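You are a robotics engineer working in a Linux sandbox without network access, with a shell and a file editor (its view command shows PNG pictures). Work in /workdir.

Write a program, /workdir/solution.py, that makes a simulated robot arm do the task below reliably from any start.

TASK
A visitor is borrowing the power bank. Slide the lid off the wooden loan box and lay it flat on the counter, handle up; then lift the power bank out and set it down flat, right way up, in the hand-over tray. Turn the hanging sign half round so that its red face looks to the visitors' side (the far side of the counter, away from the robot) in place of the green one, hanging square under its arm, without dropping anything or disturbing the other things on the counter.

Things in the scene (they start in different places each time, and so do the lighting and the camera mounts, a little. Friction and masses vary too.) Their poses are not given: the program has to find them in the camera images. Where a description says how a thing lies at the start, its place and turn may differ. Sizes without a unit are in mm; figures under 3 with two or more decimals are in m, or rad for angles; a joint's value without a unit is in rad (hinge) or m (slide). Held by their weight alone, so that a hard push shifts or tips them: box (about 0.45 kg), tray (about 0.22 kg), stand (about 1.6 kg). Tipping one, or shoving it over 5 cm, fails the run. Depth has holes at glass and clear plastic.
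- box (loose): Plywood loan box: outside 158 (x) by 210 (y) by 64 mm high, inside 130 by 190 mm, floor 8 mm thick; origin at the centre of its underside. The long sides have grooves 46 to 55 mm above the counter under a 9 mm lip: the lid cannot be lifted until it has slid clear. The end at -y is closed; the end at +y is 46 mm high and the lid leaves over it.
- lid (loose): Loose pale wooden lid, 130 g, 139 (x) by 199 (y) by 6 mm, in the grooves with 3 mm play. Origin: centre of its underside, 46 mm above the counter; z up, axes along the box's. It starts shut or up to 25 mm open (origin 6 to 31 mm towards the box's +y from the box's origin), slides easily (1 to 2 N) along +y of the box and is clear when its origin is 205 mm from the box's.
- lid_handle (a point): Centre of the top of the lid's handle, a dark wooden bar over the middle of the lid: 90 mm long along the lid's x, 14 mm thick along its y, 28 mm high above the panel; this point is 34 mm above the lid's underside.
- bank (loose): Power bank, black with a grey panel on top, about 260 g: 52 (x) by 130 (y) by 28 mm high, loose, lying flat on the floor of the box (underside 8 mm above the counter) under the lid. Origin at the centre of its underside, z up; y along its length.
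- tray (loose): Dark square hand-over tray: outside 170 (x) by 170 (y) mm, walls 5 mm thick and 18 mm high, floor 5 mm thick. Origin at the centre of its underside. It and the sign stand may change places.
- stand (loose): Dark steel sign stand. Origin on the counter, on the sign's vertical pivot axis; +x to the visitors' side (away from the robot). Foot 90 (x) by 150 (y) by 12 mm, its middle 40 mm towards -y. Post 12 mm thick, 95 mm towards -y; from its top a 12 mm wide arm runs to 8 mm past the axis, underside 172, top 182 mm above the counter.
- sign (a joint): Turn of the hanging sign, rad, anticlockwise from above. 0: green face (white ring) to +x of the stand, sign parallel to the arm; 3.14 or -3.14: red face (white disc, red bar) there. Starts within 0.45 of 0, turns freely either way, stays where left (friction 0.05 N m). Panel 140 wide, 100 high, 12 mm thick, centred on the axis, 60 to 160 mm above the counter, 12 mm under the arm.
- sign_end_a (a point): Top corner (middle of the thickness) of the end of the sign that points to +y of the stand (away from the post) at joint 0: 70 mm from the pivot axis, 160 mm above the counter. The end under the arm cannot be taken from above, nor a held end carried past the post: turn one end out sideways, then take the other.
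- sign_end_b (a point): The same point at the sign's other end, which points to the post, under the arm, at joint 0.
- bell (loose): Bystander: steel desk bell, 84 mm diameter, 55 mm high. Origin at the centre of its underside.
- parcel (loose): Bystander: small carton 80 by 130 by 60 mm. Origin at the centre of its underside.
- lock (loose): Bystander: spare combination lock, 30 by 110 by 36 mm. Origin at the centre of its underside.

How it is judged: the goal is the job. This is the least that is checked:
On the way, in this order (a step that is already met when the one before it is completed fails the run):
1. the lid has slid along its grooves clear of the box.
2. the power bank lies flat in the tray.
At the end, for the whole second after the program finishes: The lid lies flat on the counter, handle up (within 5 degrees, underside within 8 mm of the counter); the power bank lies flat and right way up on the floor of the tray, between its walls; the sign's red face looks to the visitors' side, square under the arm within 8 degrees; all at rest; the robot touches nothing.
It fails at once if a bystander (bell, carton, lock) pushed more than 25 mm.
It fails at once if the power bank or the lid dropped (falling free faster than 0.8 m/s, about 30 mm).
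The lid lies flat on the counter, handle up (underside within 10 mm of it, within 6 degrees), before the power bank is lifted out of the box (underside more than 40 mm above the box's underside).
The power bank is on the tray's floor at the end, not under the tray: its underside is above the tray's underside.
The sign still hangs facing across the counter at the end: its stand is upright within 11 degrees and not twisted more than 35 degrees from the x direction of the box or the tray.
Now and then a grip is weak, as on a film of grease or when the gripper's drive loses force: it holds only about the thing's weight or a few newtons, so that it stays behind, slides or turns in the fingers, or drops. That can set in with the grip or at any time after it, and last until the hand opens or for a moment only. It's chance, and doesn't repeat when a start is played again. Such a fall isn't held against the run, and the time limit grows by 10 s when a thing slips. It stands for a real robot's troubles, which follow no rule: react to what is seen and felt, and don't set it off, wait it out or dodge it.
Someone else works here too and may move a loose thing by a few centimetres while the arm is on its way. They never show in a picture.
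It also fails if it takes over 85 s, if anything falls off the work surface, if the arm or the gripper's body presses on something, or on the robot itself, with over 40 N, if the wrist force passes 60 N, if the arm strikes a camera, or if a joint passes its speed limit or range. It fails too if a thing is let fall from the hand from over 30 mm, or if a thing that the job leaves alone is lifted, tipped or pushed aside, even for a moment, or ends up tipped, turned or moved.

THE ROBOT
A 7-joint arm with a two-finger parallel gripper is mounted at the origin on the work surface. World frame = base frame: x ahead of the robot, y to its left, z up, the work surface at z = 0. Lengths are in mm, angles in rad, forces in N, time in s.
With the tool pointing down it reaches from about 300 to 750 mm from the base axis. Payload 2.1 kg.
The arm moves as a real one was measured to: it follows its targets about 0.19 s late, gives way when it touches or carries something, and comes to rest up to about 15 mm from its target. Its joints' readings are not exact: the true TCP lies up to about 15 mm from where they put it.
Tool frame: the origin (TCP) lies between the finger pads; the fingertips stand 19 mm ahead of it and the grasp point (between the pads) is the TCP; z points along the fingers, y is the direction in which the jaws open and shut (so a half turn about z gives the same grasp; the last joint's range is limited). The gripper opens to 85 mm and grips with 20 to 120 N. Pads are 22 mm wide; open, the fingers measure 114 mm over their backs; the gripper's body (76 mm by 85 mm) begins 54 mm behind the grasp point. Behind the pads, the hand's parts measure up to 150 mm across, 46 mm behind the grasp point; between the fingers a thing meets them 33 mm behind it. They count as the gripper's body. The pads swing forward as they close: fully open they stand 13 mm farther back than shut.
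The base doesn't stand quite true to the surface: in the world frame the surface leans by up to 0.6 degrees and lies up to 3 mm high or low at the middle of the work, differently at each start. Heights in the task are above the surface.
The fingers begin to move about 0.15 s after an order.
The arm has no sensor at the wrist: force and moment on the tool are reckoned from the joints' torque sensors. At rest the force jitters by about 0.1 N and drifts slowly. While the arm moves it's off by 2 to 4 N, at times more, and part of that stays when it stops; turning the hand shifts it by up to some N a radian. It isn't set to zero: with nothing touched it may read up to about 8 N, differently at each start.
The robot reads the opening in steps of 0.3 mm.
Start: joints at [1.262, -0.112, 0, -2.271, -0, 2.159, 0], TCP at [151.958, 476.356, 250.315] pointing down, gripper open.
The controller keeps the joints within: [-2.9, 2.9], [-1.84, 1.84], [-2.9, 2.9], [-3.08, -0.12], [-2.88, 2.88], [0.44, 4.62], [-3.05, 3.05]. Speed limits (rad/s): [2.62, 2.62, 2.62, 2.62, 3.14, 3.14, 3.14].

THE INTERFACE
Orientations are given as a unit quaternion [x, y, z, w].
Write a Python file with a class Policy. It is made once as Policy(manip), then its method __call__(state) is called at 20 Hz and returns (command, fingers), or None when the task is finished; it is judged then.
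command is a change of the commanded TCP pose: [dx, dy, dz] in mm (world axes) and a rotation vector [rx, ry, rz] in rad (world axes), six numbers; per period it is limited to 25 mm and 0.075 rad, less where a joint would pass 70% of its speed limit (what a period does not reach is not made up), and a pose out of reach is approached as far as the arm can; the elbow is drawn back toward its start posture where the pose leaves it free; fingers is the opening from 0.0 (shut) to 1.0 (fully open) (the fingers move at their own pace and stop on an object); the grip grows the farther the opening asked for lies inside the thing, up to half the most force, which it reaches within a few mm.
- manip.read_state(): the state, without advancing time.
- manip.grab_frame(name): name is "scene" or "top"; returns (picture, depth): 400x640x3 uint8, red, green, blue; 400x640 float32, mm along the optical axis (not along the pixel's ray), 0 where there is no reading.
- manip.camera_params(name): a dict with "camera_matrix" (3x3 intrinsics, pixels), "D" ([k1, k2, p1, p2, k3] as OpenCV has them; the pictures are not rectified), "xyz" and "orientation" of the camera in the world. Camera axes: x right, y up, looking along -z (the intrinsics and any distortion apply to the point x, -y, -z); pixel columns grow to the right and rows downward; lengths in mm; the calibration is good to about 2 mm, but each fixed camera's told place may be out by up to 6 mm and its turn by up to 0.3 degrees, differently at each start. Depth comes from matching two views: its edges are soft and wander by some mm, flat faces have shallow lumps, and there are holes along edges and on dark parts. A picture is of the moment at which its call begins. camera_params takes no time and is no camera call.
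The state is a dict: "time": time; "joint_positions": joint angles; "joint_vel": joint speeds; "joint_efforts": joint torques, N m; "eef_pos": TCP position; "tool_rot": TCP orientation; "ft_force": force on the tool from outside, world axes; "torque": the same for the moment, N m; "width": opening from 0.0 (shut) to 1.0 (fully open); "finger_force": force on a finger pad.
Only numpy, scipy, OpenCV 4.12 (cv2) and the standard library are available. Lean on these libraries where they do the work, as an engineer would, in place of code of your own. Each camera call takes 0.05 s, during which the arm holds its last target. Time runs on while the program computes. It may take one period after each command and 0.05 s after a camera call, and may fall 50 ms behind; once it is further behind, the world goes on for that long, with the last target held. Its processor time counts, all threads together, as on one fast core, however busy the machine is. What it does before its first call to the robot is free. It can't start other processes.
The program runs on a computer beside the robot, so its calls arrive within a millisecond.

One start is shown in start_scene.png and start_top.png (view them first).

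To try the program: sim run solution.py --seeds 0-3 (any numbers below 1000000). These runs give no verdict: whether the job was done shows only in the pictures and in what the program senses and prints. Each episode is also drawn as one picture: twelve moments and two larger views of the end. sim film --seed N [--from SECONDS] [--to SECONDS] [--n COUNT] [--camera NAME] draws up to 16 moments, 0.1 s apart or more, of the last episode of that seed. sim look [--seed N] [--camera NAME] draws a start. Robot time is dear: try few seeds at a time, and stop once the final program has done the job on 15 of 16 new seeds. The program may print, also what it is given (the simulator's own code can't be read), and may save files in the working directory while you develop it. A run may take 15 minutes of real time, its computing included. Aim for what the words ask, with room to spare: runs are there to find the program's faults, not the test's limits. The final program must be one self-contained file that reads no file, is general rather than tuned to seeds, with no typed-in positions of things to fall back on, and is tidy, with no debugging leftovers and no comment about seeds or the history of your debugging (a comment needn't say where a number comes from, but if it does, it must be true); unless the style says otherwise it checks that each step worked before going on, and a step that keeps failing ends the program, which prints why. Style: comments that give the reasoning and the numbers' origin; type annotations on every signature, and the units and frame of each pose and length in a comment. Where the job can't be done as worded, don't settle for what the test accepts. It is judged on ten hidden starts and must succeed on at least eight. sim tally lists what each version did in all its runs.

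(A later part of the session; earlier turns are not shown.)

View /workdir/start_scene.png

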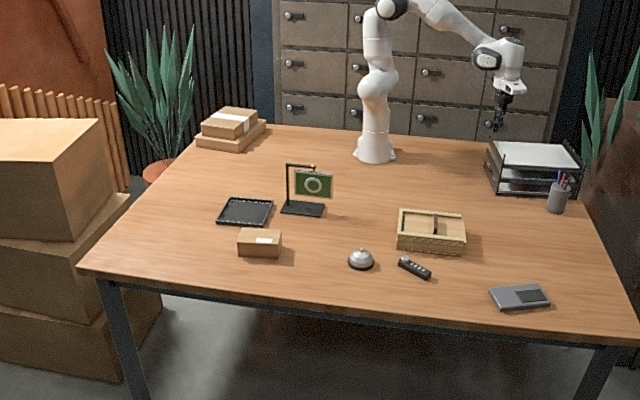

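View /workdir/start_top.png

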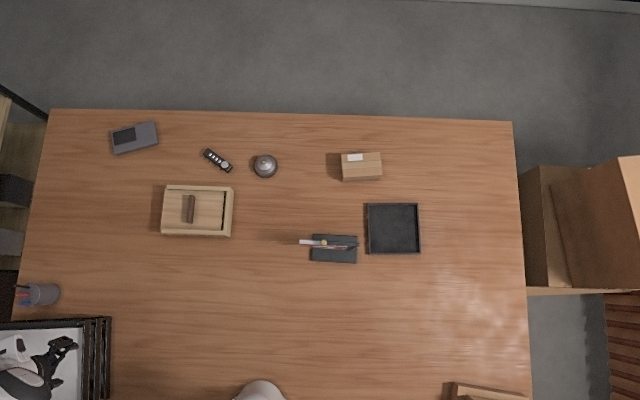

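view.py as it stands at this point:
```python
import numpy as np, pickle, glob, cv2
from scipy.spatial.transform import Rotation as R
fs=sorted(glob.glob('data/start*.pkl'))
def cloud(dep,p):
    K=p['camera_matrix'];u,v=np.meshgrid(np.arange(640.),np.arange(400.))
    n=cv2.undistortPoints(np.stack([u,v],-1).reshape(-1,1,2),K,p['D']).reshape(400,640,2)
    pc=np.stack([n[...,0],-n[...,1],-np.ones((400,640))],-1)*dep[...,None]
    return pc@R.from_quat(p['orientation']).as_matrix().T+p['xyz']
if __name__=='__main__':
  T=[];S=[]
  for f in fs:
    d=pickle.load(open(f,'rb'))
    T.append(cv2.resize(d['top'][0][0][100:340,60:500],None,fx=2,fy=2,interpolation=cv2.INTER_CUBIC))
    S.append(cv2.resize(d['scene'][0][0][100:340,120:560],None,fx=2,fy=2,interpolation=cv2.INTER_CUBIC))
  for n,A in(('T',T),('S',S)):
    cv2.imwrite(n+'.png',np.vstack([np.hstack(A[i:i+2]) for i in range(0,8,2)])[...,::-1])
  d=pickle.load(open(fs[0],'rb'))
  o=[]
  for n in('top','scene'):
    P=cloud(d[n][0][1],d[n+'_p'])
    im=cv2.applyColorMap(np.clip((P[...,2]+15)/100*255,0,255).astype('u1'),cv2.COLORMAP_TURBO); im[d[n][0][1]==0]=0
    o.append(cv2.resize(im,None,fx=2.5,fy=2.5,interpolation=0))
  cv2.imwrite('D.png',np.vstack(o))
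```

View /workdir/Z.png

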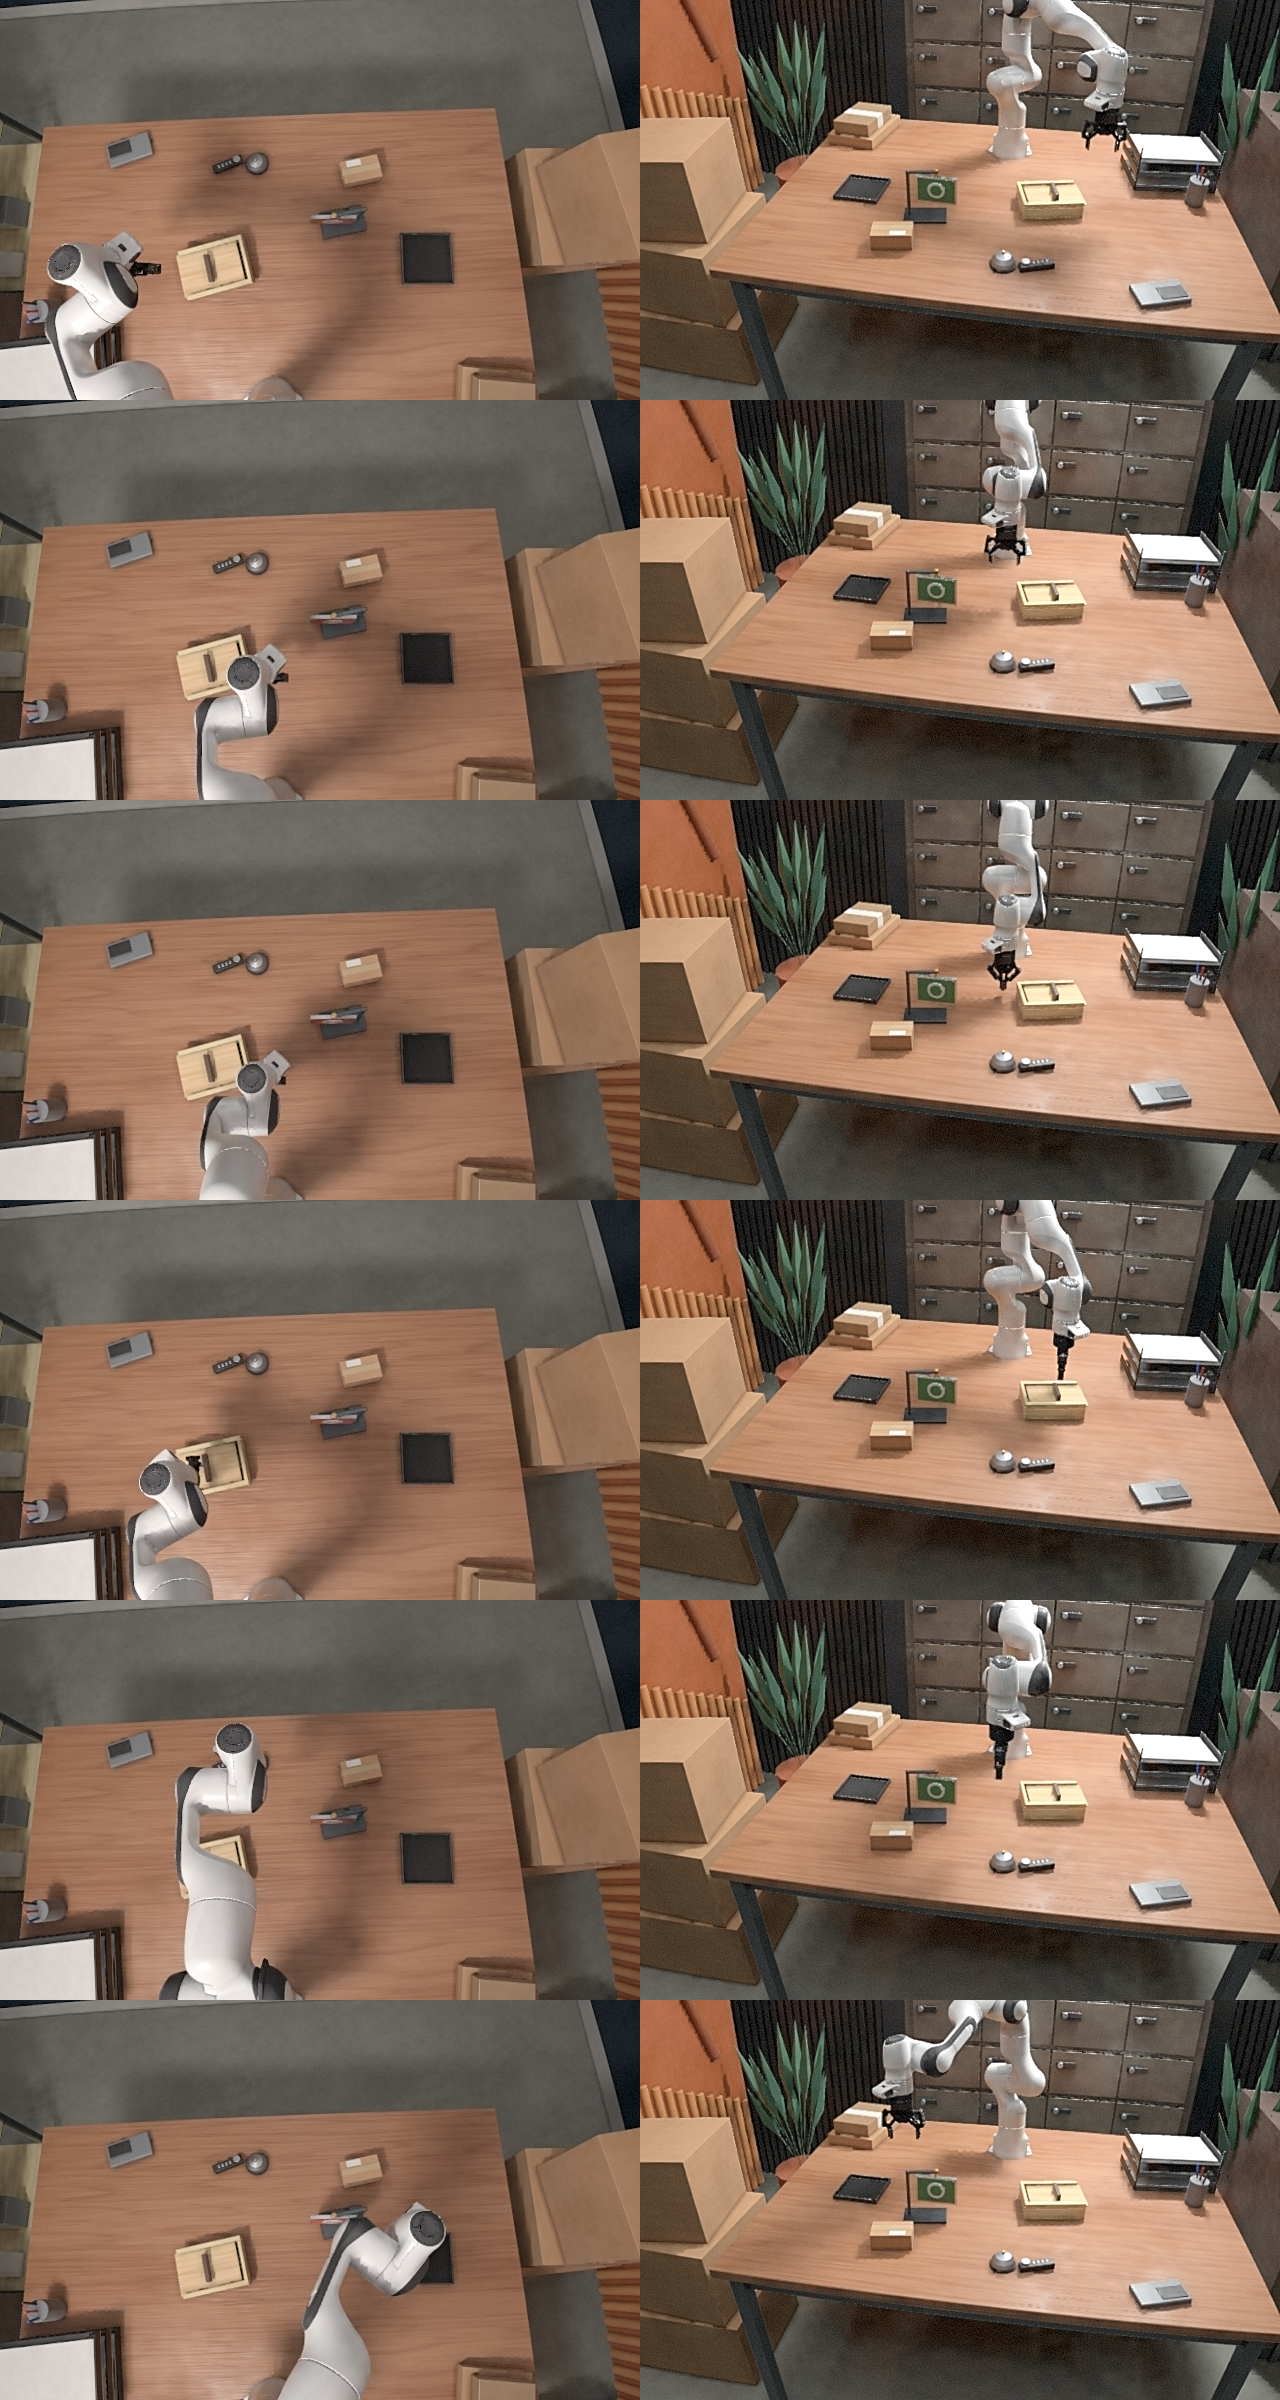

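```bash
cd /workdir; cat > chroma.py <<'E'
from view import *
rows=[]
for f in fs:
    d=pickle.load(open(f,'rb'))
    im=np.mean([x[0] for x in d['top']],0).astype('f4')[130:320,130:480]
    ref=np.median(im.reshape(-1,3),0); n=im/ref
    a=np.log(n[...,1]/n[...,0]); b=np.log(n[...,2]/n[...,1]); v=n[...,0]
    g=lambda x,l,h:np.clip((x-l)/(h-l)*255,0,255).astype('u1')
    t=lambda x:cv2.applyColorMap(x,cv2.COLORMAP_TURBO)
    rows.append(np.hstack([im[...,::-1].astype('u1'),t(g(a,-.1,.4)),t(g(b,-.25,.35)),t(g(v,0,1.5))]))
    print(ref)
cv2.imwrite('Z.png',np.vstack(rows))
E
python3 chroma.py
```

View /workdir/Z.png

```text
[157.66667  114.333336  90.      ]
[149.33333  110.333336  85.      ]
[140.33333  107.666664  87.      ]
[151.66667  110.        85.333336]
[143.66667  109.666664  88.333336]
[155.66667  115.333336  91.333336]
[139.33333  104.333336  86.      ]
[154.33333  114.333336  87.      ]
/workdir/chroma.py:7: RuntimeWarning: divide by zero encountered in log
  a=np.log(n[...,1]/n[...,0]); b=np.log(n[...,2]/n[...,1]); v=n[...,0]
/workdir/chroma.py:7: RuntimeWarning: invalid value encountered in divide
  a=np.log(n[...,1]/n[...,0]); b=np.log(n[...,2]/n[...,1]); v=n[...,0]
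/workdir/chroma.py:8: RuntimeWarning: invalid value encountered in cast
  g=lambda x,l,h:np.clip((x-l)/(h-l)*255,0,255).astype('u1')
```

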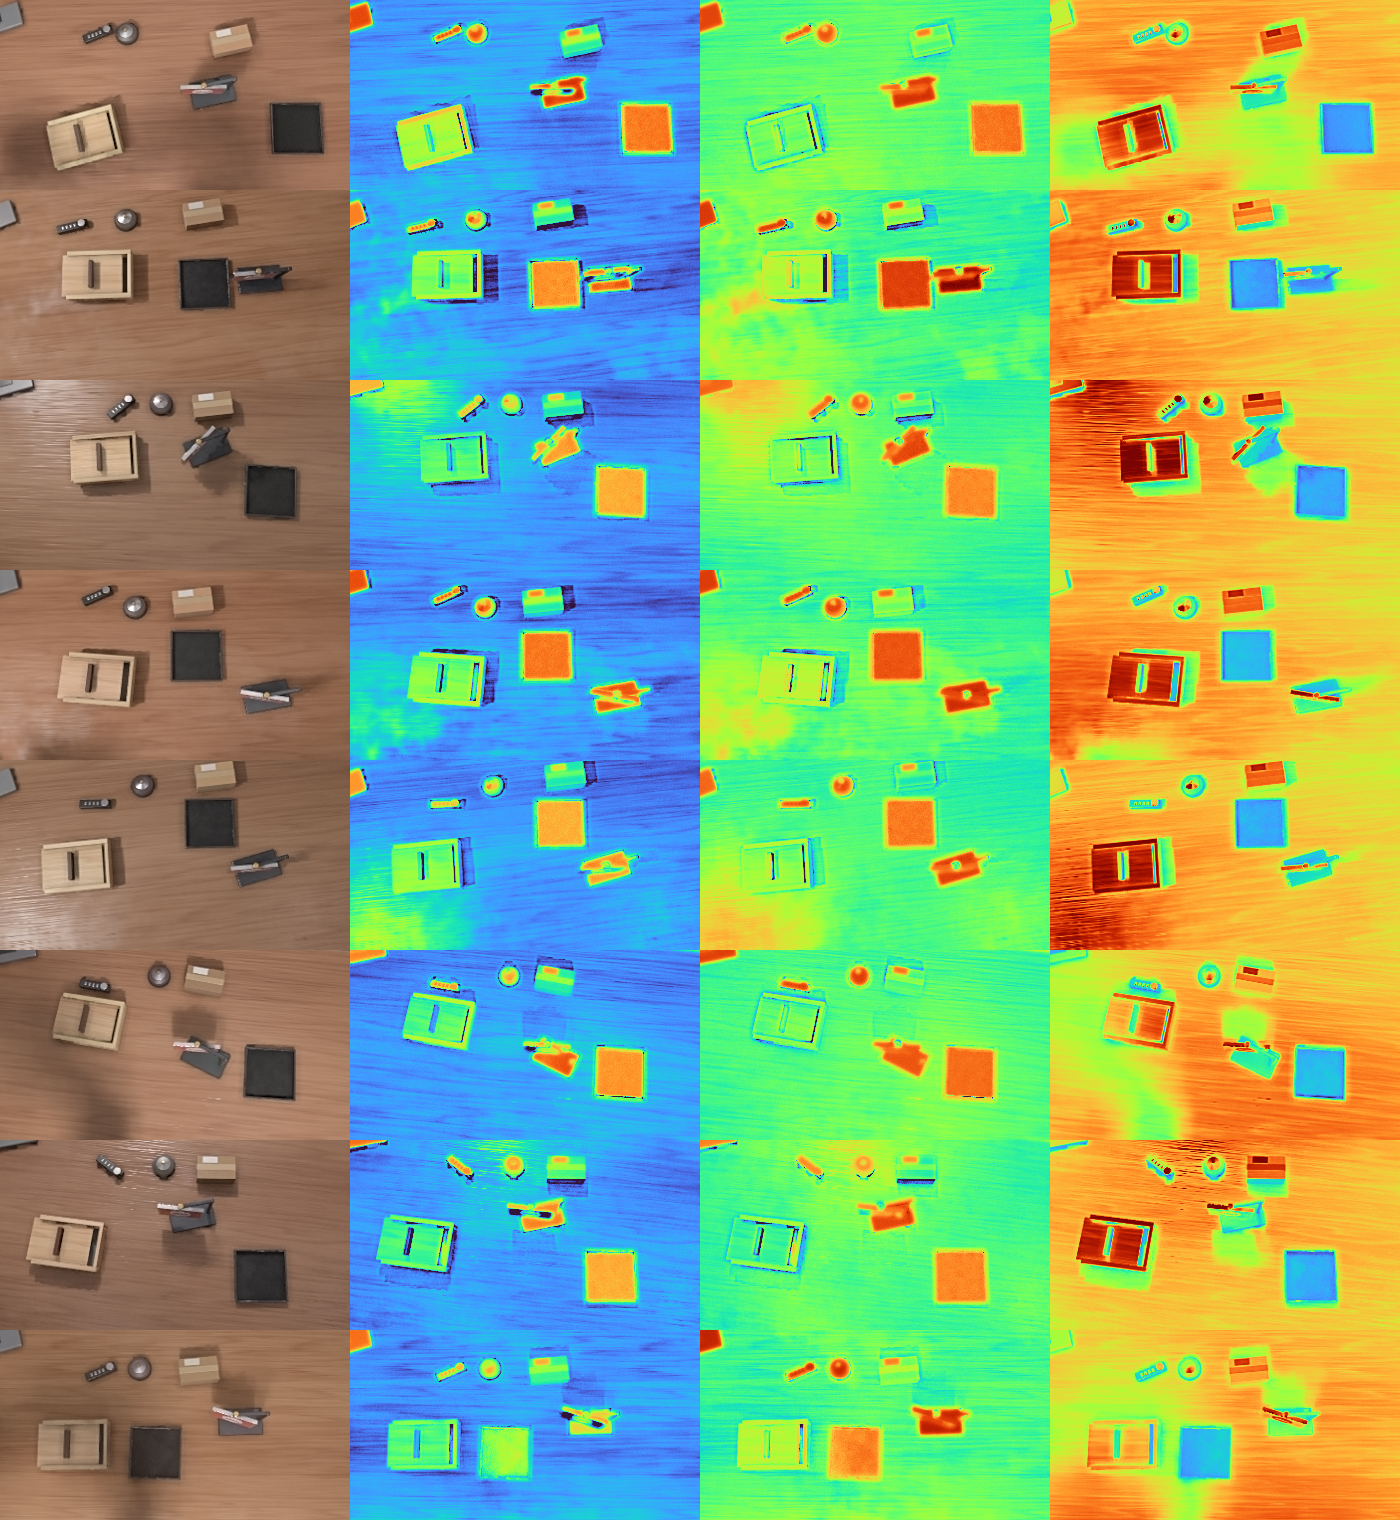

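```bash
cd /workdir; mkdir -p src; cat > src/a_vision.py <<'E'
"""Loan counter: slide the lid off the box, hand over the power bank, turn the sign.

Frames and units
    Lengths are in mm, angles in rad, forces in N, times in s.
    world    the robot's base frame, in which the robot and the cameras report.
    counter  the world frame tilted and lifted so that the counter is z = 0. All planning
             is done in it, with x and y as the top camera sees them.
    pose     of a thing: [x, y, yaw] of its origin; of the hand: [x, y, z, yaw] of the TCP
             with the fingers pointing down and yaw the heading of the tool's x axis.
             Both are in the counter frame.

Method
    Things are found in the top camera: a template match on a map of height and colour,
    then a fit of their outlines to the picture's edges. The arm hides the thing that it
    hovers over, so the scene camera checks from there that nobody has moved it.
    Arm and cameras can disagree by over 15 mm. The difference is learned on the way: in
    height by touch, sideways from where the hand is seen to have left a thing.
    The sign is pushed round with the shut fingers. That takes about 1 N (0.05 N m at
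    50 mm), whereas a grip a few mm off would tip the stand, which takes under 5 N
    (16 N of weight, a 45 mm half foot, a push 160 mm up).
"""
from __future__ import annotations

from collections import deque
from dataclasses import dataclass
from typing import Any, Callable, Generator, Iterable, Optional

import cv2
import numpy as np
from scipy import ndimage, optimize
from scipy.spatial.transform import Rotation

Array = np.ndarray
Command = tuple[Array, float]
Steps = Generator[Command, None, Any]  # a routine that yields one command per period


class StepFailed(Exception):
    """A step cannot be completed; the message says why."""


# ---------------------------------------------------------------------------- geometry

def rot2(yaw: float) -> Array:
    """Matrix of a turn about z; its columns are the turned x and y axes."""
    c, s = np.cos(yaw), np.sin(yaw)
    return np.array([[c, -s], [s, c]])


def wrap(angle: float, period: float = 2 * np.pi) -> float:
    """The equivalent angle within half a period of zero."""
    return (angle + period / 2) % period - period / 2


def to_counter(pose: Array, xy: Any) -> Array:
    """Points (mm) of a thing's own frame, in the counter frame."""
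    return np.asarray(xy, float) @ rot2(pose[2]).T + pose[:2]


def to_local(pose: Array, xy: Array) -> Array:
    """Points (mm) of the counter frame, in a thing's own frame."""
    return (xy - pose[:2]) @ rot2(pose[2])


def corners(half_x: float, half_y: float) -> Array:
    """Corners (mm) of a centred rectangle, anticlockwise."""
    return np.array([[1, -1], [1, 1], [-1, 1], [-1, -1]]) * [half_x, half_y]


def prism(outline: Array, low: float, high: float) -> Array:
    """Corners (mm) of an upright solid with the given outline, between two heights."""
    return np.vstack([np.c_[outline, np.full(len(outline), z)] for z in (low, high)])


def fit_plane(points: Array, bands: Iterable[float]) -> Array:
    """[a, b, c] of z = a x + b y + c, refitted to the points within each band (mm)."""
    basis = np.c_[points[:, :2], np.ones(len(points))]
    plane = np.array([0.0, 0.0, np.median(points[:, 2])])
    for band in bands:
        near = np.abs(points[:, 2] - basis @ plane) < band
        plane = np.linalg.lstsq(basis[near], points[near, 2], rcond=None)[0]
    return plane


# ------------------------------------------------------------------------------ shapes

@dataclass(frozen=True)
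class Block:
    """A cuboid of a thing (mm, the thing's own frame) and how it looks from above."""
    centre: tuple[float, float]
    size: tuple[float, float]
    z: tuple[float, float]
    dark: float = 0.0  # 0: as bright as the counter, 1: black
    tint: float = 1.0  # 0: the counter's reddish hue, 1: yellower or greyer

    def outline(self) -> Array:
        """Corners (mm) in the thing's own frame, anticlockwise."""
        return corners(self.size[0] / 2, self.size[1] / 2) + self.centre


@dataclass(frozen=True)
class Shape:
    """A thing as the top camera sees it; blocks are listed from the lowest top upward."""
    name: str
    blocks: tuple[Block, ...]
    relief: Callable[[Array], Array]  # map of heights (mm) -> the 0..1 cue that marks it
    weights: tuple[float, float, float]  # of relief, darkness and tint in the match
    margin: float  # mm of bare surroundings that are matched too

    def outline(self) -> Array:
        """Corners of all blocks (mm, own frame)."""
        return np.vstack([block.outline() for block in self.blocks])


def band(low: float, high: float) -> Callable[[Array], Array]:
    """A relief cue that rises from 0 to 1 between two heights (mm)."""
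    def cue(height: Array) -> Array:
        return np.clip((height - low) / (high - low), 0, 1)
    return cue


def ridge(height: Array) -> Array:
    """A relief cue for narrow bars like the handle, whatever height they stand on."""
    return np.clip(cv2.morphologyEx(height, cv2.MORPH_TOPHAT, np.ones((9, 9))) / 20, 0, 1)


# Dimensions are those of the task. Only the walls of the box are modelled, because it
# has to be found with and without its lid.
BOX = Shape("box", (Block((-72, 0), (14, 210), (0, 64)), Block((72, 0), (14, 210), (0, 64)),
                    Block((0, -100), (158, 10), (0, 64))), band(10, 55), (1, 0, 0.3), 14)
LID = Shape("lid", (Block((0, 0), (139, 199), (0, 6)),
                    Block((0, 0), (90, 14), (6, 34), dark=0.7, tint=0.3)),
            ridge, (1, 1, 0.4), 8)
BANK = Shape("power bank", (Block((0, 0), (52, 130), (0, 28), dark=0.6),),
             band(10, 26), (1, 0.3, 0.3), 10)
TRAY = Shape("tray", (Block((0, 0), (170, 170), (0, 18), dark=1),), band(30, 60), (1, 1, 1), 12)
STAND = Shape("sign stand", (Block((0, -40), (90, 150), (0, 12), dark=0.8),
                             Block((0, -46.5), (12, 109), (172, 182), dark=0.8)),
              band(160, 178), (2, 0.4, 1), 12)
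SIGN = Shape("sign", (Block((0, 0), (12, 140), (60, 160)),), band(60, 150), (1, 0.5, 0), 10)

GROOVE_HEIGHT = 46.0  # mm, the lid's underside in the box
BOX_FLOOR = 8.0  # mm above the counter
TRAY_FLOOR = 5.0  # mm above the counter
STAND_TOP = 190.0  # mm: the arm's top at 182, plus an allowance for the pivot's knob


# ----------------------------------------------------------------------------- cameras

WORK_CENTRE = np.array([500.0, 0.0, 0.0])  # mm, world: the middle of the arm's reach


def levelling(slope: Array) -> Rotation:
    """The small turn that makes a plane with slope [dz/dx, dz/dy] horizontal."""
    return Rotation.from_rotvec([-slope[1], slope[0], 0.0])


class Camera:
    """A fixed camera, with its pose levelled on the counter that it sees."""

    def __init__(self, manip: Any, name: str) -> None:
        self.manip, self.name = manip, name
        params = manip.camera_params(name)
        self.matrix, self.distortion = params["camera_matrix"], params["D"]
        pixels = np.mgrid[:400, :640][::-1].reshape(2, -1).T.astype(np.float32)
        flat = cv2.undistortPoints(pixels[:, None], self.matrix, self.distortion)[:, 0]
        # OpenCV's camera axes are the told ones with y and z reversed.
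        axes = Rotation.from_quat(params["orientation"]).as_matrix() * [1, -1, -1]
        rays = np.c_[flat, np.ones(len(flat))] @ axes.T

        depth = manip.grab_frame(name)[1].reshape(-1, 1)
        points = (rays * depth + params["xyz"] - WORK_CENTRE)[::5]
        plane = fit_plane(points[(np.abs(points) < [300, 500, 30]).all(1)], (15, 8, 6))
        self.slope = plane[:2]  # of the counter, world
        # The counter shows up to 14 mm off z = 0, more than its own 3 mm and the mount's
        # 6 mm can explain, so the offset is taken out as an error of the depth's scale.
        self.depth_scale = params["xyz"][2] / (params["xyz"][2] - plane[2])
        level = levelling(self.slope).as_matrix()
        self.origin = level @ (params["xyz"] - WORK_CENTRE) + WORK_CENTRE  # mm, counter
        self.axes = level @ axes  # columns: camera axes in the counter frame
        self.rays = (rays @ level.T).reshape(400, 640, 3).astype(np.float32)

    def project(self, points: Array) -> Array:
        """Pixels [column, row] of points (mm, counter frame)."""
        local = (points - self.origin) @ self.axes
        pixels, _ = cv2.projectPoints(local, np.zeros(3), np.zeros(3), self.matrix,
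                                      self.distortion)
        return pixels[:, 0]

    def cover(self, points: Array) -> Array:
        """Mask of the pixels that the convex hull of points (mm, counter frame) covers."""
        mask = np.zeros((400, 640), np.uint8)
        cv2.fillConvexPoly(mask, cv2.convexHull(np.rint(self.project(points)).astype(np.int32)), 1)
        return mask > 0

    def look(self, frames: int = 1) -> View:
        """A view averaged over several frames; the depth's jitter is about 3 mm in one."""
        pictures, depths = zip(*(self.manip.grab_frame(self.name) for _ in range(frames)))
        with np.errstate(invalid="ignore"):
            depth = np.sum(depths, 0) / np.count_nonzero(depths, 0).astype(np.float32)
        points = self.rays * (depth * np.float32(self.depth_scale))[..., None]
        return View(self, np.mean(pictures, 0, np.float32), points + self.origin.astype(np.float32))


@dataclass
class View:
    """A picture and each pixel's point (mm, counter frame; NaN where depth has a hole)."""
    camera: Camera
    picture: Array
    points: Array


# ---------------------------------------------------------------------- finding things

CELL = 4.0  # mm, a little over the top camera's 3.3 mm pixel, so that cells are seldom empty
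MAP_ORIGIN = np.array([100.0, -760.0])  # mm, counter: the map covers the reach ahead of the robot
MAP_SHAPE = (200, 380)  # cells along x and y
CELL_XY = np.stack(np.indices(MAP_SHAPE), -1) * CELL + MAP_ORIGIN  # mm, counter
REACH = (300.0, 750.0)  # mm from the base axis
YAW_STEP = np.radians(5)
AHEAD = np.arange(-8, 9) * YAW_STEP  # box and stand face the visitors within about 35 degrees
HALF_TURN = np.arange(-18, 18) * YAW_STEP


def cell_of(xy: Array) -> tuple[Array, Array]:
    """Map indices of points (mm, counter frame), held inside the map."""
    index = np.clip(np.rint((xy - MAP_ORIGIN) / CELL), 0, np.subtract(MAP_SHAPE, 1)).astype(int)
    return index[..., 0], index[..., 1]


def near(xy: Array, radius: float) -> Array:
    """Mask of the map's cells within a radius (mm) of a point (mm, counter frame)."""
    return np.linalg.norm(CELL_XY - xy, axis=-1) < radius


IN_REACH = near(np.zeros(2), REACH[1]) & ~near(np.zeros(2), REACH[0])


class Survey:
    """One look of the top camera, as a picture and as a map of the counter from above."""

    def __init__(self, view: View) -> None:
        self.view = view
        points, colours = view.points.reshape(-1, 3), view.picture.reshape(-1, 3)
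        # Anything higher than the stand is the robot; what it hides is left unseen.
        keep = np.flatnonzero((points[:, 2] > -20) & (points[:, 2] < STAND_TOP + 10))
        keep = keep[np.argsort(points[keep, 2])]  # the highest point of a cell is written last
        layers = np.full(MAP_SHAPE + (4,), np.nan, np.float32)
        layers[cell_of(points[keep, :2])] = np.c_[points[keep, 2], colours[keep]]
        gap, nearest = ndimage.distance_transform_edt(np.isnan(layers[..., 0]), return_indices=True)
        layers = layers[tuple(nearest)]
        self.seen = gap * CELL < 14  # holes in the depth are a few pixels wide
        self.height = np.ascontiguousarray(layers[..., 0])  # mm
        # Colours are taken relative to the bare counter's, which cancels the lighting.
        bare = IN_REACH & self.seen & (np.abs(self.height) < 4)
        self.counter_colour = np.median(layers[bare][:, 1:], axis=0)
        red, green, _ = np.moveaxis((layers[..., 1:] + 1) / self.counter_colour, -1, 0)
        # Measured: shadows keep about 0.65 of the red, the dark things under 0.45; pale
        # wood and grey things have at least 0.1 more log(green / red) than the counter.
        self.dark = np.clip((0.75 - red) / 0.35, 0, 1)
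        self.tint = np.clip((np.log(green / red) - 0.02) / 0.1, 0, 1)

    def match(self, shape: Shape, region: Array, yaws: Array) -> tuple[Array, float]:
        """Best coarse pose with its origin in a region of the map, and its fit (1: perfect)."""
        half = int((np.linalg.norm(shape.outline(), axis=1).max() + shape.margin) / CELL) + 2
        weights = np.array(shape.weights, np.float32)
        cues = np.dstack([shape.relief(self.height), self.dark, self.tint]) * weights
        cues = cv2.GaussianBlur(cues.astype(np.float32), (0, 0), 0.8)
        cues = np.pad(cues, ((half, half), (half, half), (0, 0)))
        col, row, cols, rows = cv2.boundingRect(region.astype(np.uint8))
        cues = cues[row:row + rows + 2 * half, col:col + cols + 2 * half]
        allowed = region[row:row + rows, col:col + cols]
        best_pose, best_fit = np.zeros(3), -np.inf
        for yaw in yaws:
            template, mask = self._template(shape, yaw, half)
            template *= weights
            error = cv2.matchTemplate(cues, template, cv2.TM_SQDIFF, mask=mask)
            # The fit is 0 where the error equals that of bare counter.
            fit = np.where(allowed, 1 - error / np.sum(template[mask > 0] ** 2), -np.inf)
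            i, j = np.unravel_index(np.argmax(fit), fit.shape)
            if fit[i, j] > best_fit:
                best_pose, best_fit = np.r_[CELL_XY[row + i, col + j], yaw], float(fit[i, j])
        return best_pose, best_fit

    @staticmethod
    def _template(shape: Shape, yaw: float, half: int) -> tuple[Array, Array]:
        """The three cues of a shape at a yaw, and the mask of the cells that count."""
        xy = (np.stack(np.indices((2 * half + 1,) * 2), -1) - half) * CELL @ rot2(yaw)
        layers = np.zeros(xy.shape[:2] + (3,), np.float32)
        for block in shape.blocks:
            outside = (np.abs(xy - block.centre) - np.divide(block.size, 2)).max(-1)
            share = np.clip(0.5 - outside / CELL, 0, 1)[..., None]
            layers += share * ([block.z[1], block.dark, block.tint] - layers)
        layers[..., 0] = shape.relief(np.ascontiguousarray(layers[..., 0]))
        low, high = shape.outline().min(0), shape.outline().max(0)
        mask = ((xy > low - shape.margin) & (xy < high + shape.margin)).all(-1)
        if shape is BOX:  # the lid may or may not cover the inside and the open end
            mask &= (np.abs(xy[..., 0]) > 66) | (xy[..., 1] < -96)
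        return cv2.GaussianBlur(layers, (0, 0), 0.8), mask.astype(np.uint8)

    def _edge_samples(self, shape: Shape, pose: Array, base: float) -> tuple[Array, Array]:
        """Points on the visible level edges and their outward normals (mm, own frame)."""
        camera = self.view.camera
        eye = to_local(pose, camera.origin[:2])
        points, normals = [], []
        for block in shape.blocks:
            outline = block.outline()
            for start, end in zip(outline, np.roll(outline, -1, 0)):
                length = np.linalg.norm(end - start)
                normal = np.array([end[1] - start[1], start[0] - end[0]]) / length
                # A side that faces the camera shows its lower edge, and its upper one
                # can be told from that only when the side looks two pixels wide or more.
                side = (eye - start) @ normal * (block.z[1] - block.z[0]) / camera.origin[2]
                heights = block.z[1:] if side <= 0 else block.z[:1] if side < 7 else block.z
                count = max(int(length / 5), 2)
                xy = start + np.outer((np.arange(count) + 0.5) / count, end - start)
                for z in heights:
                    points.append(np.c_[xy, np.full(count, base + z)])
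                    normals.append(np.tile(normal, (count, 1)))
        points, normals = np.vstack(points), np.vstack(normals)
        pixels = camera.project(np.c_[to_counter(pose, points[:, :2]), points[:, 2]])
        in_front = ndimage.map_coordinates(np.nan_to_num(self.view.points[..., 2]),
                                           pixels.T[::-1], order=0)
        visible = in_front < base + shape.blocks[-1].z[1] + 15
        return points[visible], normals[visible]

    def refine(self, shape: Shape, pose: Array, base: float) -> Array:
        """The nearby pose whose edges lie on the picture's; base: its underside (mm)."""
        camera = self.view.camera
        points, normals = self._edge_samples(shape, pose, base)
        if len(points) < 20:
            return pose
        lever = np.linalg.norm(points[:, :2], axis=1).mean()
        scale = np.array([1, 1, 1 / lever])  # so that a unit step moves the edges by 1 mm

        def pixels_at(step: Array, shift: Any = 0.0) -> Array:
            return camera.project(np.c_[to_counter(pose + step * scale, points[:, :2] + shift),
                                        points[:, 2]])

        # Over a few mm the projection is linear.
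        origin = pixels_at(np.zeros(3))
        jacobian = np.stack([pixels_at(step) - origin for step in np.eye(3)], -1)
        across = pixels_at(np.zeros(3), normals) - origin
        across /= np.linalg.norm(across, axis=1, keepdims=True)

        def cost(step: Array, picture: Array) -> float:
            at = origin + jacobian @ step
            sides = np.stack([at + 0.6 * across, at - 0.6 * across]).T[::-1]
            values = np.array([ndimage.map_coordinates(plane, sides, order=1) for plane in picture])
            # The square root keeps one strong edge from outvoting many faint ones.
            return -np.sqrt(np.linalg.norm(values[..., 0] - values[..., 1], axis=0)).mean()

        step = np.zeros(3)
        for blur, reach in ((1.3, 3.0), (0.7, 1.0)):  # pixels, mm
            picture = np.moveaxis(cv2.GaussianBlur(self.view.picture, (0, 0), blur), -1, 0)
            simplex = step + reach * np.vstack([np.zeros(3), np.eye(3)])
            step = optimize.minimize(cost, step, args=(picture,), method="Nelder-Mead",
                                     options={"initial_simplex": simplex, "xatol": 0.15,
                                              "fatol": 1e-2}).x
        return pose + step * scale

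    def find(self, shape: Shape, region: Array, yaws: Array, base: float = 0.0) -> Array:
        """Pose of a thing whose underside is at the height base (mm)."""
        pose, fit = self.match(shape, region, yaws)
        note(f"match {shape.name} {pose} {fit:.2f}")  # DEV
        if fit < 0.3:
            raise StepFailed(f"cannot see the {shape.name}")
        return self.refine(shape, pose, base)

    def top_face(self, pose: Array, half_size: tuple[float, float]) -> tuple[float, float]:
        """Height (mm) and tilt (rad) of the surface within a rectangle about a pose."""
        points = self.view.points[self.view.camera.cover(
            prism(to_counter(pose, corners(*half_size)), 0, 70))]
        local = np.c_[to_local(pose, points[:, :2]), points[:, 2]]
        local = local[(np.abs(local[:, :2]) < half_size).all(1) & (local[:, 2] < 110)]
        if len(local) < 30:
            raise StepFailed("too little depth on a thing to tell how it lies")
        plane = fit_plane(local, (25, 12, 7, 5))
        return float(plane[2]), float(np.arctan(np.hypot(*plane[:2])))

E
cat > tv.py <<'E'
import numpy as np,pickle,glob,cv2,time,sys,types
np.set_printoptions(precision=2,suppress=True,linewidth=200)
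m=types.ModuleType('v'); sys.modules['v']=m; m.note=lambda s:print('   ',s)
exec(open('src/a_vision.py').read(),m.__dict__)
from v import *
class M:
    def __init__(s,d): s.d=d; s.i=0
    def camera_params(s,n): return s.d[n+'_p']
    def grab_frame(s,n): s.i+=1; return s.d[n][s.i%3]
def draw(im,cam,shape,pose,base,k,col=(0,255,255)):
    for b in shape.blocks:
        p=cam.project(np.c_[to_counter(pose,b.outline()),np.full(4,base+b.z[1])])
        cv2.polylines(im,[np.rint(((p+.5)*k-.5)*8).astype('i4')],True,col,1,cv2.LINE_AA,3)
if __name__=='__main__':
  out=[]
  for f in sorted(glob.glob('data/start*')):
    d=pickle.load(open(f,'rb')); t=time.process_time()
    cam=Camera(M(d),'top'); t0=time.process_time(); s=Survey(cam.look(2)); t1=time.process_time()
    box=s.find(BOX,IN_REACH,AHEAD); lid=s.find(LID,near(box[:2],60),box[2]+np.zeros(1),46)
    tray=s.find(TRAY,IN_REACH,HALF_TURN[9:27]); st=s.find(STAND,IN_REACH,AHEAD); sg=s.find(SIGN,near(st[:2],8),HALF_TURN)
    print(box,to_local(box,lid[:2]),np.degrees(lid[2]-box[2]).round(1),s.top_face(lid,(55,85)),tray,st,to_local(st,sg[:2]),sg[2]-st[2],'t %.2f %.2f %.2f'%(t0-t,t1-t0,time.process_time()-t1))
    k=4; im=cv2.resize(s.view.picture,None,fx=k,fy=k,interpolation=cv2.INTER_CUBIC).clip(0,255).astype('u1')
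    for sh,p,b in((BOX,box,0),(LID,lid,46),(TRAY,tray,0),(STAND,st,0),(SIGN,sg,0)): draw(im,cam,sh,p,b,k)
    def crop(p): 
        u,v=(cam.project(np.array([[p[0],p[1],60.]]))[0]*k).astype(int); return im[v-130:v+130,u-160:u+160]
    out.append(np.hstack([crop(p) for p in(box,tray,st)]))
  cv2.imwrite('Z.png',np.vstack([np.hstack(out[i:i+2]) for i in range(0,len(out),2)])[...,::-1])
E
OMP_NUM_THREADS=1 python3 tv.py
```

View /workdir/Z.png

```text
    match box [420.   180.     0.26] 0.81
    match lid [428.   208.     0.23] 0.41
    match tray [ 420.   -516.     -0.09] 0.98
    match sign stand [ 548.   -204.      0.17] 0.89
    match sign [ 544. -200.    0.] 0.27
Traceback (most recent call last):
  File "/workdir/tv.py", line 20, in <module>
    tray=s.find(TRAY,IN_REACH,HALF_TURN[9:27]); st=s.find(STAND,IN_REACH,AHEAD); sg=s.find(SIGN,near(st[:2],8),HALF_TURN)
                                                                                    ~~~~~~^^^^^^^^^^^^^^^^^^^^^^^^^^^^^^^
  File "<string>", line 367, in find
v.StepFailed: cannot see the sign
```

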